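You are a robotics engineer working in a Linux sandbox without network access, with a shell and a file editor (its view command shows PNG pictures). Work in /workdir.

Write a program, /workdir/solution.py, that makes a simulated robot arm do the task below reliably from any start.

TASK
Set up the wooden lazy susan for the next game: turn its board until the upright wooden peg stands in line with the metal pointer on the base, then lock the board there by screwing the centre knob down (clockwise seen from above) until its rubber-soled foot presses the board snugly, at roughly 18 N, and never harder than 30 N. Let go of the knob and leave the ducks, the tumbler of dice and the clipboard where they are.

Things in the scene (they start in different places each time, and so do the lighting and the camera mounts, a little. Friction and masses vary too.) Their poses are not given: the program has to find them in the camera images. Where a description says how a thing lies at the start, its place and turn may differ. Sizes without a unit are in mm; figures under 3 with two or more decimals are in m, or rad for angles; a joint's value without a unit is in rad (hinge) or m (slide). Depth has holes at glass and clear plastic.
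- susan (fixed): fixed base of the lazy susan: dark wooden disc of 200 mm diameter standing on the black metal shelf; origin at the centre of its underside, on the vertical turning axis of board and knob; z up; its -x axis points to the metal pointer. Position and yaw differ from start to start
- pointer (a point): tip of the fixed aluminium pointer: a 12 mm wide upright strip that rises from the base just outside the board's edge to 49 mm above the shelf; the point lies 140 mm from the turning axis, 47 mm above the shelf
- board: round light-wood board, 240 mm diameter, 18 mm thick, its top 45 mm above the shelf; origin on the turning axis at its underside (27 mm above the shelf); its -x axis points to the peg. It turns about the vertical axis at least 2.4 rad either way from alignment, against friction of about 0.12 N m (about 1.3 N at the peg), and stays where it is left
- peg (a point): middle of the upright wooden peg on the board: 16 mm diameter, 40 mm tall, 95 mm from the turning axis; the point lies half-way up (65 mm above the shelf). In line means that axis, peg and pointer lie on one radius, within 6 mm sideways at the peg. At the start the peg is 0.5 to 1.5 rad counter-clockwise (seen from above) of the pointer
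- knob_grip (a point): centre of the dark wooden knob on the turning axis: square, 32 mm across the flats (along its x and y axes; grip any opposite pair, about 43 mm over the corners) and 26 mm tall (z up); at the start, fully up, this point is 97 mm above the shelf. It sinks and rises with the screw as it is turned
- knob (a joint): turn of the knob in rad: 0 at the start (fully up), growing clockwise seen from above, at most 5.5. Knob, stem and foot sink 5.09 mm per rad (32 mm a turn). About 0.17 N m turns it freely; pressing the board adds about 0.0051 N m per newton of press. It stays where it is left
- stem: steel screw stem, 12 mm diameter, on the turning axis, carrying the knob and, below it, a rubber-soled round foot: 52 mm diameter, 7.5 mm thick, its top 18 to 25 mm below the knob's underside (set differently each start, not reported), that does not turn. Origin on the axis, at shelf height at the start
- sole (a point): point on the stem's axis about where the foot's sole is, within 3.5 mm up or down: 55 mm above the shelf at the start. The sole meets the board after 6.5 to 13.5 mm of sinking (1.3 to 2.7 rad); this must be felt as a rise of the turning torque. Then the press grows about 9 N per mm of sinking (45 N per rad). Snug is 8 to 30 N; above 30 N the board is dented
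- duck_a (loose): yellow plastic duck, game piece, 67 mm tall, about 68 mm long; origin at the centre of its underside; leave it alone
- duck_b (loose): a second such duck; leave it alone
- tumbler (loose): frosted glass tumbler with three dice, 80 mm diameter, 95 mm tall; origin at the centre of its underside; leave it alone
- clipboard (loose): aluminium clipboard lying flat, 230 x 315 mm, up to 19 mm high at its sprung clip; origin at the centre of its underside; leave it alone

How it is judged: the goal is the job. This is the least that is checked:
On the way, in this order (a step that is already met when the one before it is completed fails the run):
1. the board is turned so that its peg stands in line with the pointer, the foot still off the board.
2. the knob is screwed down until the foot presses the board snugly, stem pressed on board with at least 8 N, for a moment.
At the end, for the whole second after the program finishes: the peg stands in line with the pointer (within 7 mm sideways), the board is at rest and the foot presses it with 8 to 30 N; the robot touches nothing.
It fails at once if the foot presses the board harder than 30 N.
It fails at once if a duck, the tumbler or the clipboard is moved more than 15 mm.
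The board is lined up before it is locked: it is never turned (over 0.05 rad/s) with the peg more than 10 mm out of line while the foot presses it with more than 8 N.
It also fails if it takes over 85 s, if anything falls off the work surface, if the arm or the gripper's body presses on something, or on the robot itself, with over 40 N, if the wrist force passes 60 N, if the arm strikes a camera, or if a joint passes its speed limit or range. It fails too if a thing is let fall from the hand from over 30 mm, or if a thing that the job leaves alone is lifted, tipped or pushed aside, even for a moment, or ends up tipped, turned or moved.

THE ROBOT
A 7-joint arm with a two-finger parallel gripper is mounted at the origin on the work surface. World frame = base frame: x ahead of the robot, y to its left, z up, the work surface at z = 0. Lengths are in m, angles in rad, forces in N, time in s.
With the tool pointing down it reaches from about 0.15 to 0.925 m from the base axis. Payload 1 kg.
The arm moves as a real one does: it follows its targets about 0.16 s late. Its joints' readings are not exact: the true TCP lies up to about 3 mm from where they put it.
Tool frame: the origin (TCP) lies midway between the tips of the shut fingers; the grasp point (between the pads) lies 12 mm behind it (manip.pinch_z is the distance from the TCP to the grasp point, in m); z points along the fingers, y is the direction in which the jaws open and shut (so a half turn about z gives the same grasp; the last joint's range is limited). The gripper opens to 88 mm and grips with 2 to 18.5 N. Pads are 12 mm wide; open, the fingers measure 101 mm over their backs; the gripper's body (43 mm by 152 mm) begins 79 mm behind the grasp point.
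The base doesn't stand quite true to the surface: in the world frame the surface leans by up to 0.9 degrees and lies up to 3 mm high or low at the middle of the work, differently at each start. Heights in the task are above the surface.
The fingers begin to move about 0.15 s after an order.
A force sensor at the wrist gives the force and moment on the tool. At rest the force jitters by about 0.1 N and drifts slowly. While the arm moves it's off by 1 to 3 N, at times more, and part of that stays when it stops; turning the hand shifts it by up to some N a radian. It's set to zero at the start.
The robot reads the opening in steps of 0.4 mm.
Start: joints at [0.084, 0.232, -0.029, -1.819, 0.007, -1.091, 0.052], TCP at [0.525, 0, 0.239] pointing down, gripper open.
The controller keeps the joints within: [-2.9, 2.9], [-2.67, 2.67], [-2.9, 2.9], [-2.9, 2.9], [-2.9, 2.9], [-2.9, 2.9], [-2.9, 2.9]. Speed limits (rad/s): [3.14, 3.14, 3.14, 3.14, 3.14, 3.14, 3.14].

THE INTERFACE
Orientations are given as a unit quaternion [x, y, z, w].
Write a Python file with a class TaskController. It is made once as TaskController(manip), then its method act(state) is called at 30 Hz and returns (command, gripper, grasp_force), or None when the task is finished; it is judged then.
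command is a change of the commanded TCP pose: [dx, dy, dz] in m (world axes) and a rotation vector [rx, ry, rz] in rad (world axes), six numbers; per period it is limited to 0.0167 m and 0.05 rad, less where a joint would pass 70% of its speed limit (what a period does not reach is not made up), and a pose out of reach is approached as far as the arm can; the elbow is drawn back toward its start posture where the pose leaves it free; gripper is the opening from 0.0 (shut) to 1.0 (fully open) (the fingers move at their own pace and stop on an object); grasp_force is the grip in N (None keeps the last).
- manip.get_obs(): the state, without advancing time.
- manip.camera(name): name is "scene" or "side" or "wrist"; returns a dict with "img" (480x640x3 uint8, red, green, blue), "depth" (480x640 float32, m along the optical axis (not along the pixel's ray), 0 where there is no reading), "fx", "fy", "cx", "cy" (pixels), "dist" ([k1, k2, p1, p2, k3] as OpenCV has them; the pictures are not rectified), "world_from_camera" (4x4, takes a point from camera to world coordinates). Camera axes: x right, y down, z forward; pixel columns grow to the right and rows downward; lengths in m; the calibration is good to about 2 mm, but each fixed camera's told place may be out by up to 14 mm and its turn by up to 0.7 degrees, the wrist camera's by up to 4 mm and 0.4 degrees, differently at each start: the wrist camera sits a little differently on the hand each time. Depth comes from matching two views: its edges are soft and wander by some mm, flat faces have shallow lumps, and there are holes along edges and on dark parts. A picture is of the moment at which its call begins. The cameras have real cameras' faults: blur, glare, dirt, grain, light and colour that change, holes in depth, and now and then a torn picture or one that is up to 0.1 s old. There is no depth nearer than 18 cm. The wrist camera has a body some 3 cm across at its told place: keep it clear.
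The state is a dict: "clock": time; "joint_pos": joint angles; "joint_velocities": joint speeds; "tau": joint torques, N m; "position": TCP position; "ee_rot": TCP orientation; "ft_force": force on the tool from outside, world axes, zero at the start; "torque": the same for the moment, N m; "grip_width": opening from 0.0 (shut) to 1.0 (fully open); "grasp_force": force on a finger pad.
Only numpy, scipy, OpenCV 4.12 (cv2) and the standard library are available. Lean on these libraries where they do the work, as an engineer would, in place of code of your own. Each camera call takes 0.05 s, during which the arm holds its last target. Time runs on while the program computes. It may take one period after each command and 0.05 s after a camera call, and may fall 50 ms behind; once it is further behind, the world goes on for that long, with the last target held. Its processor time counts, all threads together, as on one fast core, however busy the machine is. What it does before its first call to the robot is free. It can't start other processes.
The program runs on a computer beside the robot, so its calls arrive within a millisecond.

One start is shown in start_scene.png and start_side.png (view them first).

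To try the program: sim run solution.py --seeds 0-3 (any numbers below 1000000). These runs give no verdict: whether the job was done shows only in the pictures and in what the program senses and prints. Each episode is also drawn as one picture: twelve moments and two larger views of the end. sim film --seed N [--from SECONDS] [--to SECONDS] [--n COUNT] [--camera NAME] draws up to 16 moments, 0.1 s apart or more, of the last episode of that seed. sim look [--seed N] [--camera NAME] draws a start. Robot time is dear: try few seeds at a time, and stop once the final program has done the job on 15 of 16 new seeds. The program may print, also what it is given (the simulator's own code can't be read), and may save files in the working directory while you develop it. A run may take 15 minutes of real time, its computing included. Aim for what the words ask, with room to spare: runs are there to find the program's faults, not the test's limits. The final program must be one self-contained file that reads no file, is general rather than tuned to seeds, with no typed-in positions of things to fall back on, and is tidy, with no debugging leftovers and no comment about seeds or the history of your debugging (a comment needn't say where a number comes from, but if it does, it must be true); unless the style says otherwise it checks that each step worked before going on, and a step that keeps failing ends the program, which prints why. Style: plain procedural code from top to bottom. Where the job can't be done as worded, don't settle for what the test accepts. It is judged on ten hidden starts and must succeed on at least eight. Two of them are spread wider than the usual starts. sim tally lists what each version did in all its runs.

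View /workdir/start_scene.png

View /workdir/start_side.png

```bash
cd /workdir; ls -la; sim --help; sim run --help; nproc; python3 -c "import matplotlib; print('mpl')"
```

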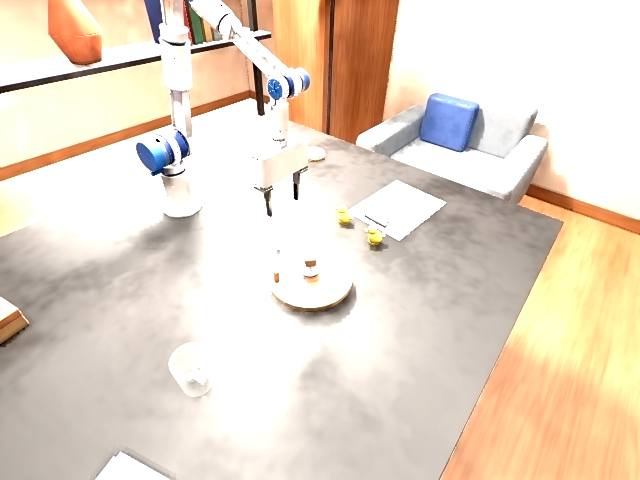

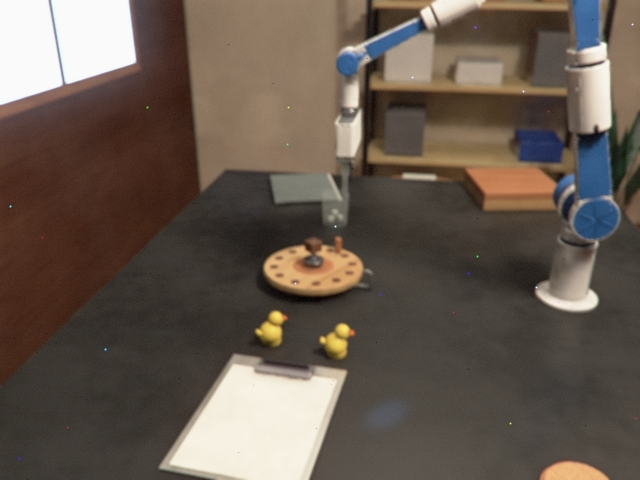

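```text
total 624
drwxr-xr-x  3 agent agent   4096 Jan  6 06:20 .
drwxr-xr-x 23 root  root    4096 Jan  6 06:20 ..
drwxr-xr-x  2 agent agent   4096 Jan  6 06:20 pics
-rw-r--r--  1 agent agent 233976 Jan  1  1970 start_scene.png
-rw-r--r--  1 agent agent 386339 Jan  1  1970 start_side.png
usage: sim [-h] {run,look,film,tally} ...

positional arguments:
  {run,look,film,tally}

options:
  -h, --help            show this help message and exit
usage: sim run [-h] [--seeds SEEDS] [--film] program

positional arguments:
  program

options:
  -h, --help     show this help message and exit
  --seeds SEEDS
  --film
4
Traceback (most recent call last):
  File "<string>", line 1, in <module>
    import matplotlib; print('mpl')
    ^^^^^^^^^^^^^^^^^
ModuleNotFoundError: No module named 'matplotlib'
```

```bash
cd /workdir; sim look --help; sim film --help; sim look --seed 1 --camera wrist; sim look --seed 2 --camera wrist; sim look --seed 2; ls pics
cat > probe0.py <<'E'
import numpy as np, pickle, time
class TaskController:
    def __init__(s,m):
        s.m=m
    def act(s,st):
        print(st); print([a for a in dir(s.m) if a[0]!='_'], s.m.pinch_z)
        d={n:s.m.camera(n) for n in ("scene","side","wrist")}
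        for n in d: print(n,{k:v for k,v in d[n].items() if k not in('img','depth')})
        d['st']=st
        pickle.dump(d,open('/workdir/p0_%d.pkl'%(time.time()*1000%1e8),'wb'))
        return None
E
sim run probe0.py --seeds 0-1; ls
```

```text
usage: sim look [-h] [--seed SEED] [--camera CAMERA]

options:
  -h, --help       show this help message and exit
  --seed SEED
  --camera CAMERA
usage: sim film [-h] [--seed SEED] [--from START] [--to STOP] [--n N]
                [--camera CAMERA]

options:
  -h, --help       show this help message and exit
  --seed SEED
  --from START
  --to STOP
  --n N
  --camera CAMERA
picture: /workdir/pics/look_1.png
picture: /workdir/pics/look_2.png
picture: /workdir/pics/look_3.png
look_1.png
look_2.png
look_3.png
seed 0: ran (1.45 s)
  peaks (forces smoothed over 0.04 s; joint_speed as a share of its limit): {'wrist_N': 0.0, 'joint_speed': 0.0}
  printed:
    {'clock': 0.0, 'joint_pos': array([ 0.08350317,  0.23216562, -0.02861269, -1.82031431,  0.00760076,
           -1.09072054,  0.05210763]), 'joint_velocities': array([-0.00304294, -0.00124059, -0.0025085 , -0.00064014,  0.00162746,
            0.00540725,  0.00041567]), 'tau': array([-9.45199793e-02, -1.09486832e+01, -4.23468945e-01,  5.82426163e+00,
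           -2.30130650e-01,  1.53228728e-02,  4.37306576e-03]), 'position': array([5.24581915e-01, 8.20362976e-05, 2.37778468e-01]), 'ee_rot': array([ 9.99999714e-01,  1.48342001e-05, -7.55404664e-04, -3.75695187e-05]), 'ft_force': array([0., 0., 0.]), 'torque': array([-0.00427346, -0.00276423, -0.00642796]), 'grasp_force': 0.0, 'grip_width': 0.9990921470721743}
    ['MotionError', 'camera', 'get_obs', 'pinch_z'] 0.0115
    scene {'fx': 348.66666666666663, 'fy': 348.66666666666663, 'cx': 319.8333333333333, 'cy': 239.83333333333334, 'dist': array([0., 0., 0., 0., 0.]), 'world_from_camera': array([[ 0.76319846,  0.42677699, -0.48516957,  1.04437287],
           [ 0.646125  , -0.49577987,  0.58027993, -0.48954711],
           [ 0.00711282, -0.75634894, -0.65412972,  0.76057674],
           [ 0.        ,  0.        ,  0.        ,  1.        ]])}
    side {'fx': 608.8, 'fy': 608.8, 'cx': 326.9666666666667, 'cy': 256.03333333333336, 'dist': array([-0.0193,  0.    ,  0.    ,  0.    ,  0.    ]), 'world_from_camera': array([[-0.98263108, -0.10141167,  0.15540861,  0.3464088 ],
           [-0.18430663,  0.43579114, -0.88097511,  1.31648379],
           [ 0.02161546, -0.89431636, -0.44691276,  0.69360624],
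           [ 0.        ,  0.        ,  0.        ,  1.        ]])}
    wrist {'fx': 432.4, 'fy': 432.2, 'cx': 320.5, 'cy': 239.9, 'dist': array([-0.028 ,  0.0185,  0.    ,  0.    ,  0.    ]), 'world_from_camera': array([[ 2.26584768e-04, -9.55838061e-01, -2.93893774e-01,
             6.03097191e-01],
           [-9.99999426e-01,  9.12330070e-05, -1.06769400e-03,
            -2.33851427e-02],
           [ 1.04735537e-03,  2.93893847e-01, -9.55837491e-01,
             3.86005051e-01],
           [ 0.00000000e+00,  0.00000000e+00,  0.00000000e+00,
             1.00000000e+00]])}
seed 1: ran (1.45 s)
  peaks (forces smoothed over 0.04 s; joint_speed as a share of its limit): {'wrist_N': 0.0, 'joint_speed': 0.0}
  printed:
    {'clock': 0.0, 'joint_pos': array([ 0.08350273,  0.23215598, -0.02863347, -1.82032201,  0.00759734,
           -1.09103686,  0.05209783]), 'joint_velocities': array([-2.56364423e-03, -4.72796138e-05,  3.46238659e-03,  2.27480656e-03,
            1.88571559e-03,  3.56784614e-03,  1.46037043e-03]), 'tau': array([-3.17892347e-02, -1.07133591e+01, -3.48224388e-01,  5.87745706e+00,
           -2.20803832e-01,  3.64664752e-02,  4.25739483e-03]), 'position': array([5.24486217e-01, 6.52899278e-05, 2.37781153e-01]), 'ee_rot': array([ 9.99999584e-01,  1.01704905e-05, -9.12114916e-04, -2.56360005e-05]), 'ft_force': array([0., 0., 0.]), 'torque': array([ 0.00634318, -0.0145129 ,  0.00429379]), 'grasp_force': 0.0, 'grip_width': 0.9990921470721743}
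    ['MotionError', 'camera', 'get_obs', 'pinch_z'] 0.0115
    scene {'fx': 348.66666666666663, 'fy': 348.66666666666663, 'cx': 319.8333333333333, 'cy': 239.83333333333334, 'dist': array([0., 0., 0., 0., 0.]), 'world_from_camera': array([[ 7.71576439e-01,  3.98128497e-01, -4.96148666e-01,
             1.05928306e+00],
           [ 6.36136551e-01, -4.82532618e-01,  6.02073551e-01,
            -5.01667963e-01],
           [ 2.94723123e-04, -7.80164068e-01, -6.25574888e-01,
             7.11043633e-01],
           [ 0.00000000e+00,  0.00000000e+00,  0.00000000e+00,
             1.00000000e+00]])}
    side {'fx': 608.8, 'fy': 608.8, 'cx': 326.9666666666667, 'cy': 256.03333333333336, 'dist': array([-0.0193,  0.    ,  0.    ,  0.    ,  0.    ]), 'world_from_camera': array([[-0.98720967, -0.06667481,  0.1448155 ,  0.35467734],
           [-0.15936829,  0.43742148, -0.88502214,  1.33630232],
           [-0.00433673, -0.89678142, -0.44245257,  0.69747346],
           [ 0.        ,  0.        ,  0.        ,  1.        ]])}
    wrist {'fx': 432.4, 'fy': 432.2, 'cx': 320.5, 'cy': 239.9, 'dist': array([-0.028 ,  0.0185,  0.    ,  0.    ,  0.    ]), 'world_from_camera': array([[ 2.10054481e-04, -9.55744775e-01, -2.94197009e-01,
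             6.03046824e-01],
           [-9.99999405e-01,  1.14248153e-04, -1.08514506e-03,
            -2.34025173e-02],
           [ 1.07073318e-03,  2.94197062e-01, -9.55744182e-01,
             3.85985529e-01],
           [ 0.00000000e+00,  0.00000000e+00,  0.00000000e+00,
             1.00000000e+00]])}
2 run
p0_16472745.pkl
p0_16474376.pkl
pics
probe0.py
start_scene.png
start_side.png
```

```bash
cd /workdir; cat > v0.py <<'E'
import pickle,glob,numpy as np,cv2
rows=[]
for f in sorted(glob.glob('p0_*.pkl')):
    d=pickle.load(open(f,'rb'))
    r=[]
    for n in('wrist','side'):
        c=d[n]; D=c['depth']; v,u=np.indices(D.shape)
        P=np.stack([(u-c['cx'])/c['fx']*D,(v-c['cy'])/c['fy']*D,D],-1)@c['world_from_camera'][:3,:3].T+c['world_from_camera'][:3,3]
        z=cv2.applyColorMap(np.clip((P[...,2]+.01)/.13*255,0,255).astype('u1'),cv2.COLORMAP_TURBO); z[D==0]=0
        if n=='wrist': r+=[c['img'][...,::-1]]
        r+=[z]
    rows.append(np.hstack(r))
cv2.imwrite('o.png',np.vstack(rows))
E
python3 v0.py
```

View /workdir/o.png

View /workdir/pics/look_2.png

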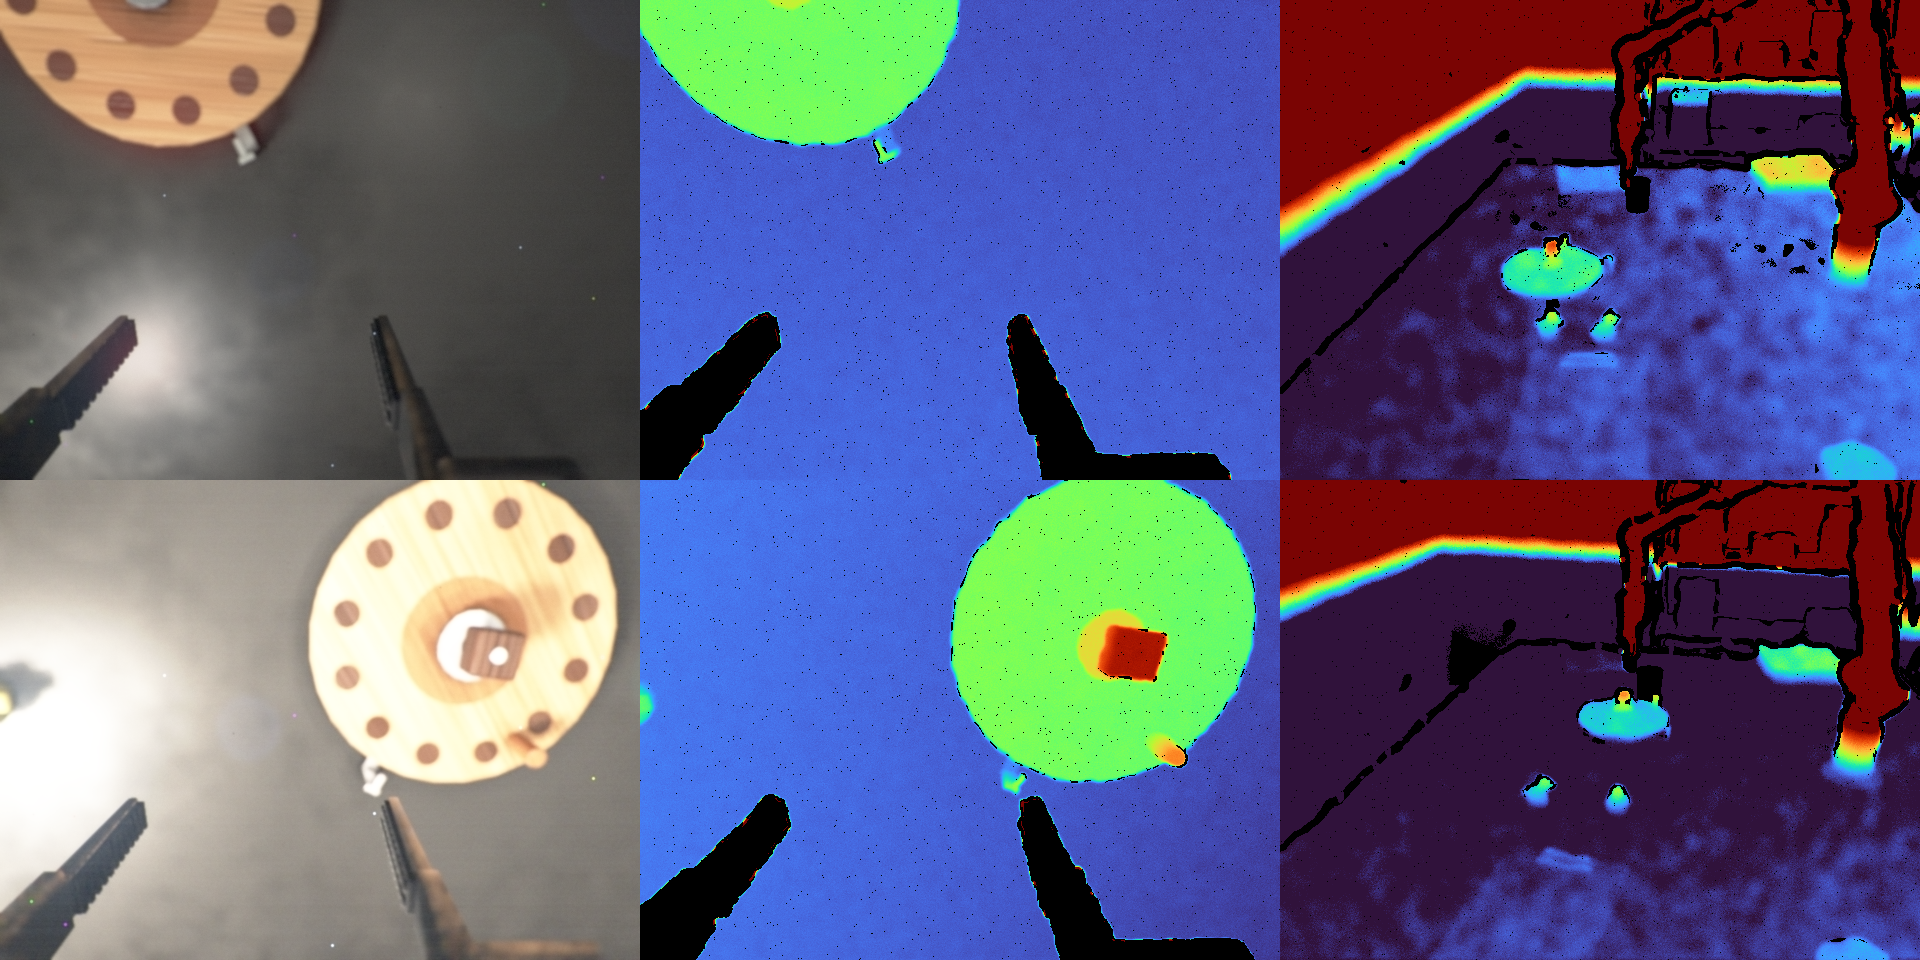

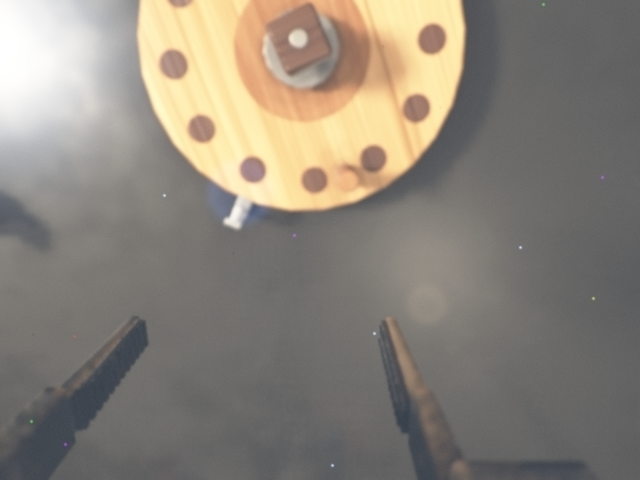

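```bash
cd /workdir; cat > solution.py <<'E'
"""Line the lazy susan's peg up with its pointer, then screw the knob down snugly."""
import cv2
import numpy as np
from scipy import ndimage, optimize, signal
from scipy.spatial.transform import Rotation

DT = 1 / 30
UP = np.array([0.0, 0.0, 1.0])

# The lazy susan (m). Heights count from the top of the board.
BOARD_RADIUS = 0.120
BOARD_ABOVE_SHELF = 0.045
PEG_RADIUS = 0.095
PEG_WIDTH = 0.016
KNOB_WIDTH = 0.032
KNOB_TOP = 0.065
KNOB_MIDDLE = 0.052

FULL_OPENING = 0.088
VIEW_HEIGHT = 0.20      # of the TCP, for looking with the wrist camera
CLEAR_HEIGHT = 0.095    # of the TCP, for passing over the knob


class Failure(Exception):
    """A step of the job could not be done."""


def wrap(angle, period=2 * np.pi):
    return (angle + period / 2) % period - period / 2


def heading(angle):
    return np.array([np.cos(angle), np.sin(angle), 0.0])


# ---------------------------------------------------------------- seeing

def point_cloud(shot, stride=1):
    """World point and world ray of each pixel; the point is NaN where there is no depth."""
    rows, cols = np.indices(shot["depth"].shape)[:, ::stride, ::stride]
    pixels = np.dstack([cols, rows]).astype(np.float32).reshape(-1, 1, 2)
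    matrix = np.array([[shot["fx"], 0, shot["cx"]], [0, shot["fy"], shot["cy"]], [0, 0, 1]])
    flat = cv2.undistortPoints(pixels, matrix, np.asarray(shot["dist"])).reshape(*rows.shape, 2)
    pose = shot["world_from_camera"]
    rays = np.dstack([flat, np.ones(rows.shape)]) @ pose[:3, :3].T
    depth = shot["depth"][::stride, ::stride]
    return pose[:3, 3] + rays * np.where(depth > 0, depth, np.nan)[..., None], rays


def fit_plane(points):
    """Coefficients of z = a x + b y + c through most of the points."""
    points = points[::max(1, len(points) // 3000)]
    design = np.column_stack([points[:, :2], np.ones(len(points))])
    return optimize.least_squares(lambda k: design @ k - points[:, 2], [0, 0, np.median(points[:, 2])],
                                  jac=lambda k: design.copy(), loss="cauchy", f_scale=0.003).x


def height_over(plane, points):
    return points[..., 2] - points[..., :2] @ plane[:2] - plane[2]


def largest_blob(mask):
    labels, count = ndimage.label(mask)
    if count == 0:
        return mask
    return labels == 1 + np.argmax(np.bincount(labels.ravel())[1:])


def locate_board(shots):
    """Rough centre of the board's top: the best free-standing disc of its size and height."""
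    cell = 0.01
    edges = np.arange(0.0, 1.1, cell), np.arange(-0.8, 0.8, cell)
    votes = 0.0
    for shot in shots:
        points = point_cloud(shot, 2)[0].reshape(-1, 3)
        points = points[(np.abs(points[:, 0] - 0.55) < 0.5) & (np.abs(points[:, 1]) < 0.8)]
        shelf = points[np.abs(points[:, 2]) < 0.03]
        if len(shelf) < 1000:
            continue
        height = height_over(fit_plane(shelf), points)
        raised = np.histogram2d(*points[np.abs(height - BOARD_ABOVE_SHELF) < 0.015, :2].T, edges)[0]
        bare = np.histogram2d(*points[np.abs(height) < 0.015, :2].T, edges)[0]
        votes = votes + np.sign(raised - bare)
    if np.isscalar(votes):
        raise Failure("no camera sees the shelf")
    radius = np.hypot(*np.mgrid[-18:19, -18:19]) * cell
    template = (radius < BOARD_RADIUS) * 1.0 - ((radius > BOARD_RADIUS + cell) & (radius < 0.18))
    inside = signal.fftconvolve(np.clip(votes, -1, 1), np.maximum(template, 0), "same")
    around = signal.fftconvolve(np.clip(votes, 0, 1), np.minimum(template, 0), "same")
    score = (inside + 2 * around) / np.sum(template > 0)
    i, j = np.unravel_index(np.argmax(score), score.shape)
    if score[i, j] < 0.3:
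        raise Failure("the board is not to be seen")
    return np.array([edges[0][i] + cell / 2, edges[1][j] + cell / 2, BOARD_ABOVE_SHELF])


def measure(shot, guess):
    """Board centre and normal, and the bearings of peg, pointer and knob, from a wrist picture."""
    points, rays = point_cloud(shot)
    eye = shot["world_from_camera"][:3, 3]
    near = np.linalg.norm(points[..., :2] - guess[:2], axis=-1) < BOARD_RADIUS
    top = points[near & (np.abs(points[..., 2] - guess[2]) < 0.02)]
    if len(top) < 10000:
        raise Failure("the board is not in view")
    plane = fit_plane(top)
    height = height_over(plane, points)

    def on_level(mask, level):
        """Where the masked pixels' rays meet the plane `level` above the board."""
        descent = rays[mask][:, 2] - rays[mask][:, :2] @ plane[:2]
        return eye + rays[mask] * ((level - height_over(plane, eye)) / descent)[:, None]

    # The rim is where board pixels give way to shelf pixels.
    board = ndimage.binary_fill_holes(largest_blob((height > -0.02) & (height < 0.08)))
    shelf = ndimage.binary_dilation(height < -0.03, iterations=4)
    rim = on_level(board & ~ndimage.binary_erosion(board, border_value=1) & shelf, 0.0)[:, :2]
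    if len(rim) < 200:
        raise Failure("too little of the board's rim is in view")
    circle = optimize.least_squares(lambda c: np.linalg.norm(rim - c[:2], axis=1) - c[2],
                                    [*guess[:2], BOARD_RADIUS], loss="cauchy", f_scale=0.0015).x
    if abs(circle[2] - BOARD_RADIUS) > 0.006:
        raise Failure("the disc in view is not the size of the board")
    centre = np.array([*circle[:2], circle[:2] @ plane[:2] + plane[2]])
    normal = np.array([-plane[0], -plane[1], 1.0])
    normal /= np.linalg.norm(normal)

    # Each point as a complex number about the turning axis.
    spot = (points - centre - height[..., None] * normal)[..., :2] @ [1, 1j]
    radius = np.abs(spot)

    def bearing(name, mask):
        blob = largest_blob(ndimage.binary_closing(mask, iterations=2)) & mask
        if blob.sum() < 25:
            raise Failure(f"the {name} is not in view")
        return np.angle(spot[blob].mean())

    peg = bearing("peg", (np.abs(radius - PEG_RADIUS) < 0.018) & (height > 0.015) & (height < 0.05))
    pointer = bearing("pointer", (radius > 0.129) & (radius < 0.152) & (height > -0.03) & (height < 0.012))

    knob = (radius < 0.03) & (height > 0.035) & (height < 0.08)
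    if knob.sum() < 200:
        raise Failure("the knob is not in view")
    knob_top = np.median(height[knob])
    face = ndimage.binary_fill_holes(largest_blob(knob & (np.abs(height - knob_top) < 0.005)))
    face = on_level(face, knob_top)[:, :2] @ [1, 1j]
    flats = np.angle(-np.mean((face - face.mean()) ** 4)) / 4
    return {"centre": centre, "normal": normal, "peg": peg, "pointer": pointer,
            "flats": flats, "knob_top": knob_top, "knob_off": face.mean()-centre[0]-1j*centre[1], "r":circle[2]}
E
cat > t0.py <<'E'
import pickle,glob,time,numpy as np
from solution import *
for f in sorted(glob.glob('p0_*.pkl')):
    d=pickle.load(open(f,'rb'))
    for ns in (['scene'],['side'],['scene','side','wrist']):
        t=time.process_time()
        try: g=locate_board([d[n] for n in ns]); print(ns,g,time.process_time()-t)
        except Failure as e: print(ns,e)
    t=time.process_time()
    try: print(measure(d['wrist'],g),time.process_time()-t)
    except Failure as e: print(e)
E
OMP_NUM_THREADS=1 python3 t0.py
```

```text
['scene'] [0.695 0.095 0.045] 0.20901988399999993
['side'] [0.695 0.095 0.045] 0.08432450999999963
['scene', 'side', 'wrist'] [0.695 0.095 0.045] 0.11148693700000001
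the peg is not in view
['scene'] [ 0.555 -0.135  0.045] 0.03185367099999992
['side'] [ 0.565 -0.135  0.045] 0.03210857899999997
['scene', 'side', 'wrist'] [ 0.555 -0.135  0.045] 0.09019993199999998
{'centre': array([ 0.56256806, -0.13453592,  0.04800112]), 'normal': array([-0.00245741, -0.01665969,  0.9998582 ]), 'peg': np.float64(-2.5957130991830697), 'pointer': np.float64(2.65816744560937), 'flats': np.float64(-0.14073171476913518), 'knob_top': np.float64(0.06409484605426319), 'knob_off': np.complex128(0.0005615596687702507-0.00010516061810217359j), 'r': np.float64(0.11793001564176868)} 0.23146113299999982
```

```bash
cd /workdir; cp solution.py see.py; cat see.py > v1.py; cat >> v1.py <<'E'

import pickle,time
from types import SimpleNamespace
def tool_rotation(yaw, normal=UP):
    return Rotation.from_rotvec(np.cross(UP, normal)) * Rotation.from_euler("xz", [np.pi, yaw])
def tool_yaw(state):
    x = Rotation.from_quat(state["ee_rot"]).apply([1, 0, 0]); return np.arctan2(x[1], x[0])
def hold(arm, s):
    for _ in range(round(s/DT)): yield np.zeros(6)
def ease(duration):
    s=np.linspace(0,1,max(2,round(duration/DT))+1); return s*s*(3-2*s)
def move(arm,pos,yaw,normal=UP,speed=0.25,spin=1.3):
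    for attempt in range(3):
        st=arm.state
        shift=pos-st["position"]
        now=tool_yaw(st); az=np.arctan2(*st["position"][1::-1]); now=az+wrap(now-az)
        turn=yaw-now
        tilt=(tool_rotation(now,normal)*Rotation.from_quat(st["ee_rot"]).inv()).as_rotvec()
        if np.linalg.norm(shift)<0.0007 and abs(turn)<0.01: return
        T=max(0.2,1.5*np.linalg.norm(shift)/speed,1.5*abs(turn)/spin, np.sqrt(6*np.linalg.norm(shift)/0.8))
        for d in np.diff(ease(T)): yield np.r_[shift,tilt+normal*turn]*d
        yield from hold(arm,0.4)
        print('move res',np.round((pos-arm.state['position'])*1e3,2),round(wrap(yaw-tool_yaw(arm.state)),4), round(arm.state['clock'],1))
def shot(arm,n='wrist'):
    s=arm.manip.camera(n); arm.shots.append((n,arm.state['clock'],s)); return s
def view(arm,c,yaw,towards):
    # camera above a point on the radius
    cam=Rotation.from_euler('z',yaw).apply([0.078,-0.023,0])
    yield from move(arm,c+0.05*heading(yaw)-cam+UP*VIEW_HEIGHT,yaw)
    out=[]
    for i in range(2):
        m=measure(shot(arm),c); print({k:np.round(v,4) for k,v in m.items()}, 'off mm',round(wrap(m['peg']-m['pointer'])*95,2)); out.append(m)
        yield np.zeros(6)
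    return out[-1]
def job(arm):
    c=locate_board([shot(arm,n) for n in('scene','side','wrist')]); az=np.arctan2(c[1],c[0]); print(c)
    a=yield from view(arm,c,az-np.pi/2,0)
    b=yield from view(arm,c,az+np.pi/2,0)
    c=(a['centre']+b['centre'])/2; n=a['normal']+b['normal']; n/=np.linalg.norm(n)
    mean=lambda k,p=2*np.pi: a[k]+wrap(b[k]-a[k],p)/2
    peg,ptr,flats=mean('peg'),mean('pointer'),mean('flats',np.pi/2)
    lean=Rotation.from_rotvec(np.cross(UP,n))
    at=lambda ang,r,h: c+lean.apply(r*heading(ang)+h*UP)
    turn=wrap(ptr-peg); yaw=az+wrap(peg+turn/2-az,np.pi)-turn/2
    arm.opening=0.05/0.088; arm.force=6
    yield from move(arm,at(peg,PEG_RADIUS,0.07),yaw,n)
    shot(arm)
    yield from move(arm,at(peg,PEG_RADIUS,0.016),yaw,n,speed=0.1)
    arm.mark('grip peg'); arm.opening=0; yield from hold(arm,1.2); shot(arm)
    print('peg width',arm.state['grip_width']*88,arm.state['ft_force'])
    s=ease(1+abs(turn)*2)*turn
    for s0,s1 in zip(s,s[1:]): yield np.r_[at(peg+s1,PEG_RADIUS,0)-at(peg+s0,PEG_RADIUS,0),n*(s1-s0)]
    yield from hold(arm,0.5); arm.mark('release peg')
    arm.opening=0.05/0.088; yield from hold(arm,0.8)
    yield from move(arm,at(ptr,PEG_RADIUS,0.11),yaw+turn,n)
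    m=yield from view(arm,c,az+wrap(ptr+np.pi-az),0)
    yaw=az+1.8+wrap(flats-az-1.8,np.pi/2)
    arm.opening=0.06/0.088; arm.force=18.5
    yield from move(arm,at(0,0,CLEAR_HEIGHT),yaw-3.3,n)
    arm.mark('dry')
    yield from move(arm,at(0,0,CLEAR_HEIGHT),yaw,n)
    arm.mark('down')
    yield from move(arm,at(0,0,0.042),yaw,n,speed=0.1)
    arm.mark('grip knob'); arm.opening=0; yield from hold(arm,1.2); shot(arm)
    print('knob width',arm.state['grip_width']*88,arm.state['ft_force'])
    arm.mark('turn'); w=0.35; tq=[]; ang=0
    while ang<3.3:
        ang+=w*DT; yield np.r_[-n*0.00509*w*DT,-n*w*DT]
        tq.append(arm.state['torque']@n)
        if ang>1.0 and np.mean(tq[-5:])>np.median(tq[45:85])+0.085: break
        if np.linalg.norm(arm.state['ft_force'])>35: print('force');break
    arm.mark('stop'); yield from hold(arm,1.0)
    arm.opening=0.06/0.088; arm.mark('open'); yield from hold(arm,1.0)
    yaw=az+wrap(tool_yaw(arm.state)-az)
    yield from move(arm,at(0,0,0.12),yaw,n)
    m=yield from view(arm,c,az+wrap(ptr+np.pi-az),0)
    print('turned',wrap(flats-m['flats'],np.pi/2), ang%(np.pi/2))
class TaskController:
    def __init__(s,manip):
        s.arm=a=SimpleNamespace(manip=manip,state=None,opening=1.0,force=10.0,shots=[],marks=[],log=[])
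        a.mark=lambda n:a.marks.append((n,a.state['clock']))
        s.g=job(a)
    def act(s,st):
        a=s.arm; a.state=st; a.log.append(st)
        try: return next(s.g),a.opening,a.force
        except (StopIteration,Failure) as e:
            print('end',repr(e),a.marks)
            pickle.dump((a.shots,a.marks,a.log),open('/workdir/r1_%d.pkl'%(time.time()*10%1e7),'wb'))
E
sim run v1.py --seeds 0-1; ls . pics
```

```text
seed 0: ran (48.55 s, 1.02 s of it while the program computed)
  peaks (forces smoothed over 0.04 s; joint_speed as a share of its limit): {'wrist_N': 10.32, 'joint_speed': 0.41}
  printed:
    [ 0.555 -0.135  0.045]
    move res [-1.18  0.08 -0.56] -0.0005 2.6
    move res [ 0.73  0.01 -0.21] 0.0005 3.2
    move res [ 0.03 -0.02  0.03] -0.0 3.9
    {'centre': array([ 0.5648, -0.1325,  0.0488]), 'normal': array([-0.0085, -0.0115,  0.9999]), 'peg': np.float64(-2.5881), 'pointer': np.float64(2.6473), 'flats': np.float64(-0.1151), 'knob_top': np.float64(0.0644), 'knob_off': np.complex128(-0.001-0.0014j), 'r': np.float64(0.1175)} off mm 99.54
    {'centre': array([ 0.5647, -0.1325,  0.0488]), 'normal': array([-0.0088, -0.0115,  0.9999]), 'peg': np.float64(-2.5864), 'pointer': np.float64(2.647), 'flats': np.float64(-0.1065), 'knob_top': np.float64(0.0645), 'knob_off': np.complex128(-0.0005-0.0012j), 'r': np.float64(0.1174)} off mm 99.73
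    move res [ 0.57 -0.21 -0.41] -0.0 8.3
    move res [-0.57  0.17  0.42] -0.0001 8.9
    move res [-0.05  0.03 -0.01] 0.0001 9.5
    {'centre': array([ 0.5665, -0.1368,  0.0491]), 'normal': array([-0.    , -0.0109,  0.9999]), 'peg': np.float64(-2.5941), 'pointer': np.float64(2.6483), 'flats': np.float64(-0.1491), 'knob_top': np.float64(0.0644), 'knob_off': np.complex128(0.0003-0j), 'r': np.float64(0.1176)} off mm 98.87
    {'centre': array([ 0.5663, -0.1368,  0.0491]), 'normal': array([ 4.000e-04, -1.050e-02,  9.999e-01]), 'peg': np.float64(-2.5929), 'pointer': np.float64(2.6496), 'flats': np.float64(-0.1166), 'knob_top': np.float64(0.0644), 'knob_off': np.complex128(0.0006+0j), 'r': np.float64(0.1177)} off mm 98.87
    move res [-0.3   0.06 -0.54] -0.0004 11.3
    move res [ 0.2  -0.06  0.29] 0.0006 12.5
    peg width 15.953245574216975 [-0.83309044 -1.5278188   2.18215219]
    move res [ 0.06 -0.19  0.47] -0.0005 19.4
    move res [ 0.14  0.25 -0.31] 0.0005 20.8
    {'centre': array([ 0.5635, -0.1346,  0.0488]), 'normal': array([-0.0047, -0.0157,  0.9999]), 'peg': np.float64(2.6381), 'pointer': np.float64(2.6463), 'flats': np.float64(-0.0845), 'knob_top': np.float64(0.0645), 'knob_off': np.complex128(0.0005-0.0012j), 'r': np.float64(0.1177)} off mm -0.78
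    {'centre': array([ 0.5636, -0.1346,  0.0488]), 'normal': array([-0.0047, -0.016 ,  0.9999]), 'peg': np.float64(2.6401), 'pointer': np.float64(2.6544), 'flats': np.float64(-0.0962), 'knob_top': np.float64(0.0645), 'knob_off': np.complex128(0.0003-0.0009j), 'r': np.float64(0.1175)} off mm -1.36
    move res [-0.09 -0.04  0.61] -0.0006 23.2
    move res [ 0.13 -0.01 -1.33] 0.0006 27.4
    move res [-0.1   0.04  0.54] -0.0 28.0
    move res [ 0.88 -0.15  0.27] -0.0001 29.2
    move res [-0.77  0.16 -0.23] 0.0001 29.8
    move res [-0.18  0.03 -0.05] -0.0 30.4
    knob width 31.90649114843395 [-3.9787777  -1.49958833  1.16830231]
    move res [0.07 0.06 0.45] -0.0001 44.2
    move res [-0.02  0.09 -0.89] 0.0006 46.2
    move res [-0.22 -0.09  0.22] -0.0006 46.8
    {'centre': array([ 0.5634, -0.1346,  0.0489]), 'normal': array([-0.0043, -0.0158,  0.9999]), 'peg': np.float64(2.6395), 'pointer': np.float64(2.6521), 'flats': np.float64(-0.2415), 'knob_top': np.float64(0.0478), 'knob_off': np.complex128(0.0002-0.0009j), 'r': np.float64(0.1176)} off mm -1.19
    {'centre': array([ 0.5635, -0.1346,  0.0489]), 'normal': array([-0.0041, -0.0161,  0.9999]), 'peg': np.float64(2.6388), 'pointer': np.float64(2.6475), 'flats': np.float64(-0.2527), 'knob_top': np.float64(0.0478), 'knob_off': np.complex128(0.0003-0.0008j), 'r': np.float64(0.1176)} off mm -0.83
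    turned 0.14115782337057525 0.14840734641021758
    end StopIteration() [('grip peg', 12.5417), ('release peg', 17.3917), ('dry', 23.1667), ('down', 27.9667), ('grip knob', 30.3667), ('turn', 31.5667), ('stop', 41.0167), ('open', 42.0167)]
seed 1: ran (44.88 s, 1.24 s of it while the program computed)
  peaks (forces smoothed over 0.04 s; joint_speed as a share of its limit): {'wrist_N': 6.03, 'joint_speed': 0.43}
  printed:
    [0.695 0.095 0.045]
    move res [-0.38 -0.33  0.3 ] -0.0011 2.2
    {'centre': array([0.6973, 0.0953, 0.046 ]), 'normal': array([ 0.0091, -0.0046,  0.9999]), 'peg': np.float64(-1.654), 'pointer': np.float64(-2.7003), 'flats': np.float64(0.2863), 'knob_top': np.float64(0.0644), 'knob_off': np.complex128(0.0009-0.0004j), 'r': np.float64(0.1175)} off mm 99.4
    {'centre': array([0.6972, 0.0953, 0.046 ]), 'normal': array([ 0.0098, -0.0048,  0.9999]), 'peg': np.float64(-1.6541), 'pointer': np.float64(-2.6999), 'flats': np.float64(0.2942), 'knob_top': np.float64(0.0644), 'knob_off': np.complex128(0.0011-0.0003j), 'r': np.float64(0.1175)} off mm 99.35
    move res [ 0.92 -0.01 -0.4 ] -0.0002 6.6
    move res [-0.37  0.    0.64] 0.0 7.2
    move res [-0.02  0.02  0.04] 0.0001 7.8
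    {'centre': array([0.6942, 0.0918, 0.0464]), 'normal': array([ 0.0103, -0.0022,  0.9999]), 'peg': np.float64(-1.6504), 'pointer': np.float64(-2.7021), 'flats': np.float64(0.2995), 'knob_top': np.float64(0.0644), 'knob_off': np.complex128(0.0002+0.0005j), 'r': np.float64(0.1175)} off mm 99.91
    {'centre': array([0.6942, 0.0919, 0.0464]), 'normal': array([ 0.0101, -0.0022,  0.9999]), 'peg': np.float64(-1.6496), 'pointer': np.float64(-2.7006), 'flats': np.float64(0.2868), 'knob_top': np.float64(0.0644), 'knob_off': np.complex128(0.0003+0.0001j), 'r': np.float64(0.1175)} off mm 99.84
    move res [-0.    1.03 -0.44] 0.0021 9.6
    move res [ 0.58 -1.04  0.84] -0.0021 10.2
    move res [-0.59 -0.01 -0.4 ] 0.0 10.8
    move res [-0.18  0.09 -0.37] 0.0003 12.1
    peg width 15.953245574216975 [1.97982443 2.49632893 0.82397889]
    move res [ 0.14 -0.06  0.53] -0.0002 19.0
    move res [ 0.3  -0.96 -0.26] -0.0016 20.3
    move res [-0.57  0.92 -0.2 ] 0.0016 20.9
    move res [0.06 0.03 0.33] 0.0 21.5
    {'centre': array([0.6937, 0.0948, 0.0463]), 'normal': array([ 0.0114, -0.0036,  0.9999]), 'peg': np.float64(-2.7181), 'pointer': np.float64(-2.713), 'flats': np.float64(0.3299), 'knob_top': np.float64(0.0643), 'knob_off': np.complex128(0.0009+0.0003j), 'r': np.float64(0.1175)} off mm -0.49
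    {'centre': array([0.6938, 0.0947, 0.0463]), 'normal': array([ 0.0113, -0.0038,  0.9999]), 'peg': np.float64(-2.721), 'pointer': np.float64(-2.7163), 'flats': np.float64(0.3224), 'knob_top': np.float64(0.0644), 'knob_off': np.complex128(0.0009+0j), 'r': np.float64(0.1175)} off mm -0.45
    move res [-0.39 -0.19  0.5 ] -0.0006 24.7
    move res [ 0.5   0.14 -0.81] 0.0006 28.9
    move res [-0.11  0.02  0.19] -0.0 29.5
    move res [0.93 0.14 0.53] -0.0001 30.7
    move res [-0.88 -0.1  -0.37] 0.0002 31.3
    move res [-0.09 -0.01 -0.05] 0.0 31.9
    knob width 31.90649114843395 [-2.50359188  2.72347064  2.24044731]
    move res [0.07 0.04 0.5 ] -0.0001 41.8
    move res [-0.41 -0.21 -0.37] 0.0003 43.0
    {'centre': array([0.6937, 0.0946, 0.0463]), 'normal': array([ 0.0114, -0.0043,  0.9999]), 'peg': np.float64(-2.721), 'pointer': np.float64(-2.6978), 'flats': np.float64(-0.0204), 'knob_top': np.float64(0.0546), 'knob_off': np.complex128(0.001+0.0004j), 'r': np.float64(0.1175)} off mm -2.21
    {'centre': array([0.6937, 0.0946, 0.0463]), 'normal': array([ 0.0115, -0.0046,  0.9999]), 'peg': np.float64(-2.7199), 'pointer': np.float64(-2.6984), 'flats': np.float64(-0.0423), 'knob_top': np.float64(0.0547), 'knob_off': np.complex128(0.0008+0.0001j), 'r': np.float64(0.1175)} off mm -2.04
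    turned 0.33278557194067226 0.3542036732051088
    end StopIteration() [('grip peg', 12.0833), ('release peg', 16.9333), ('dry', 24.6667), ('down', 29.4667), ('grip knob', 31.8667), ('turn', 33.0667), ('stop', 38.6167), ('open', 39.6167)]
seed 0 drawn, picture: /workdir/pics/film_4_0.png
seed 1 drawn, picture: /workdir/pics/film_4_1.png
2 run
.:
o.png
p0_16472745.pkl
p0_16474376.pkl
pics
probe0.py
r1_2166507.pkl
r1_2166537.pkl
see.py
solution.py
start_scene.png
start_side.png
t0.py
v0.py
v1.py

pics:
film_4_0.png
film_4_1.png
look_1.png
look_2.png
look_3.png
```

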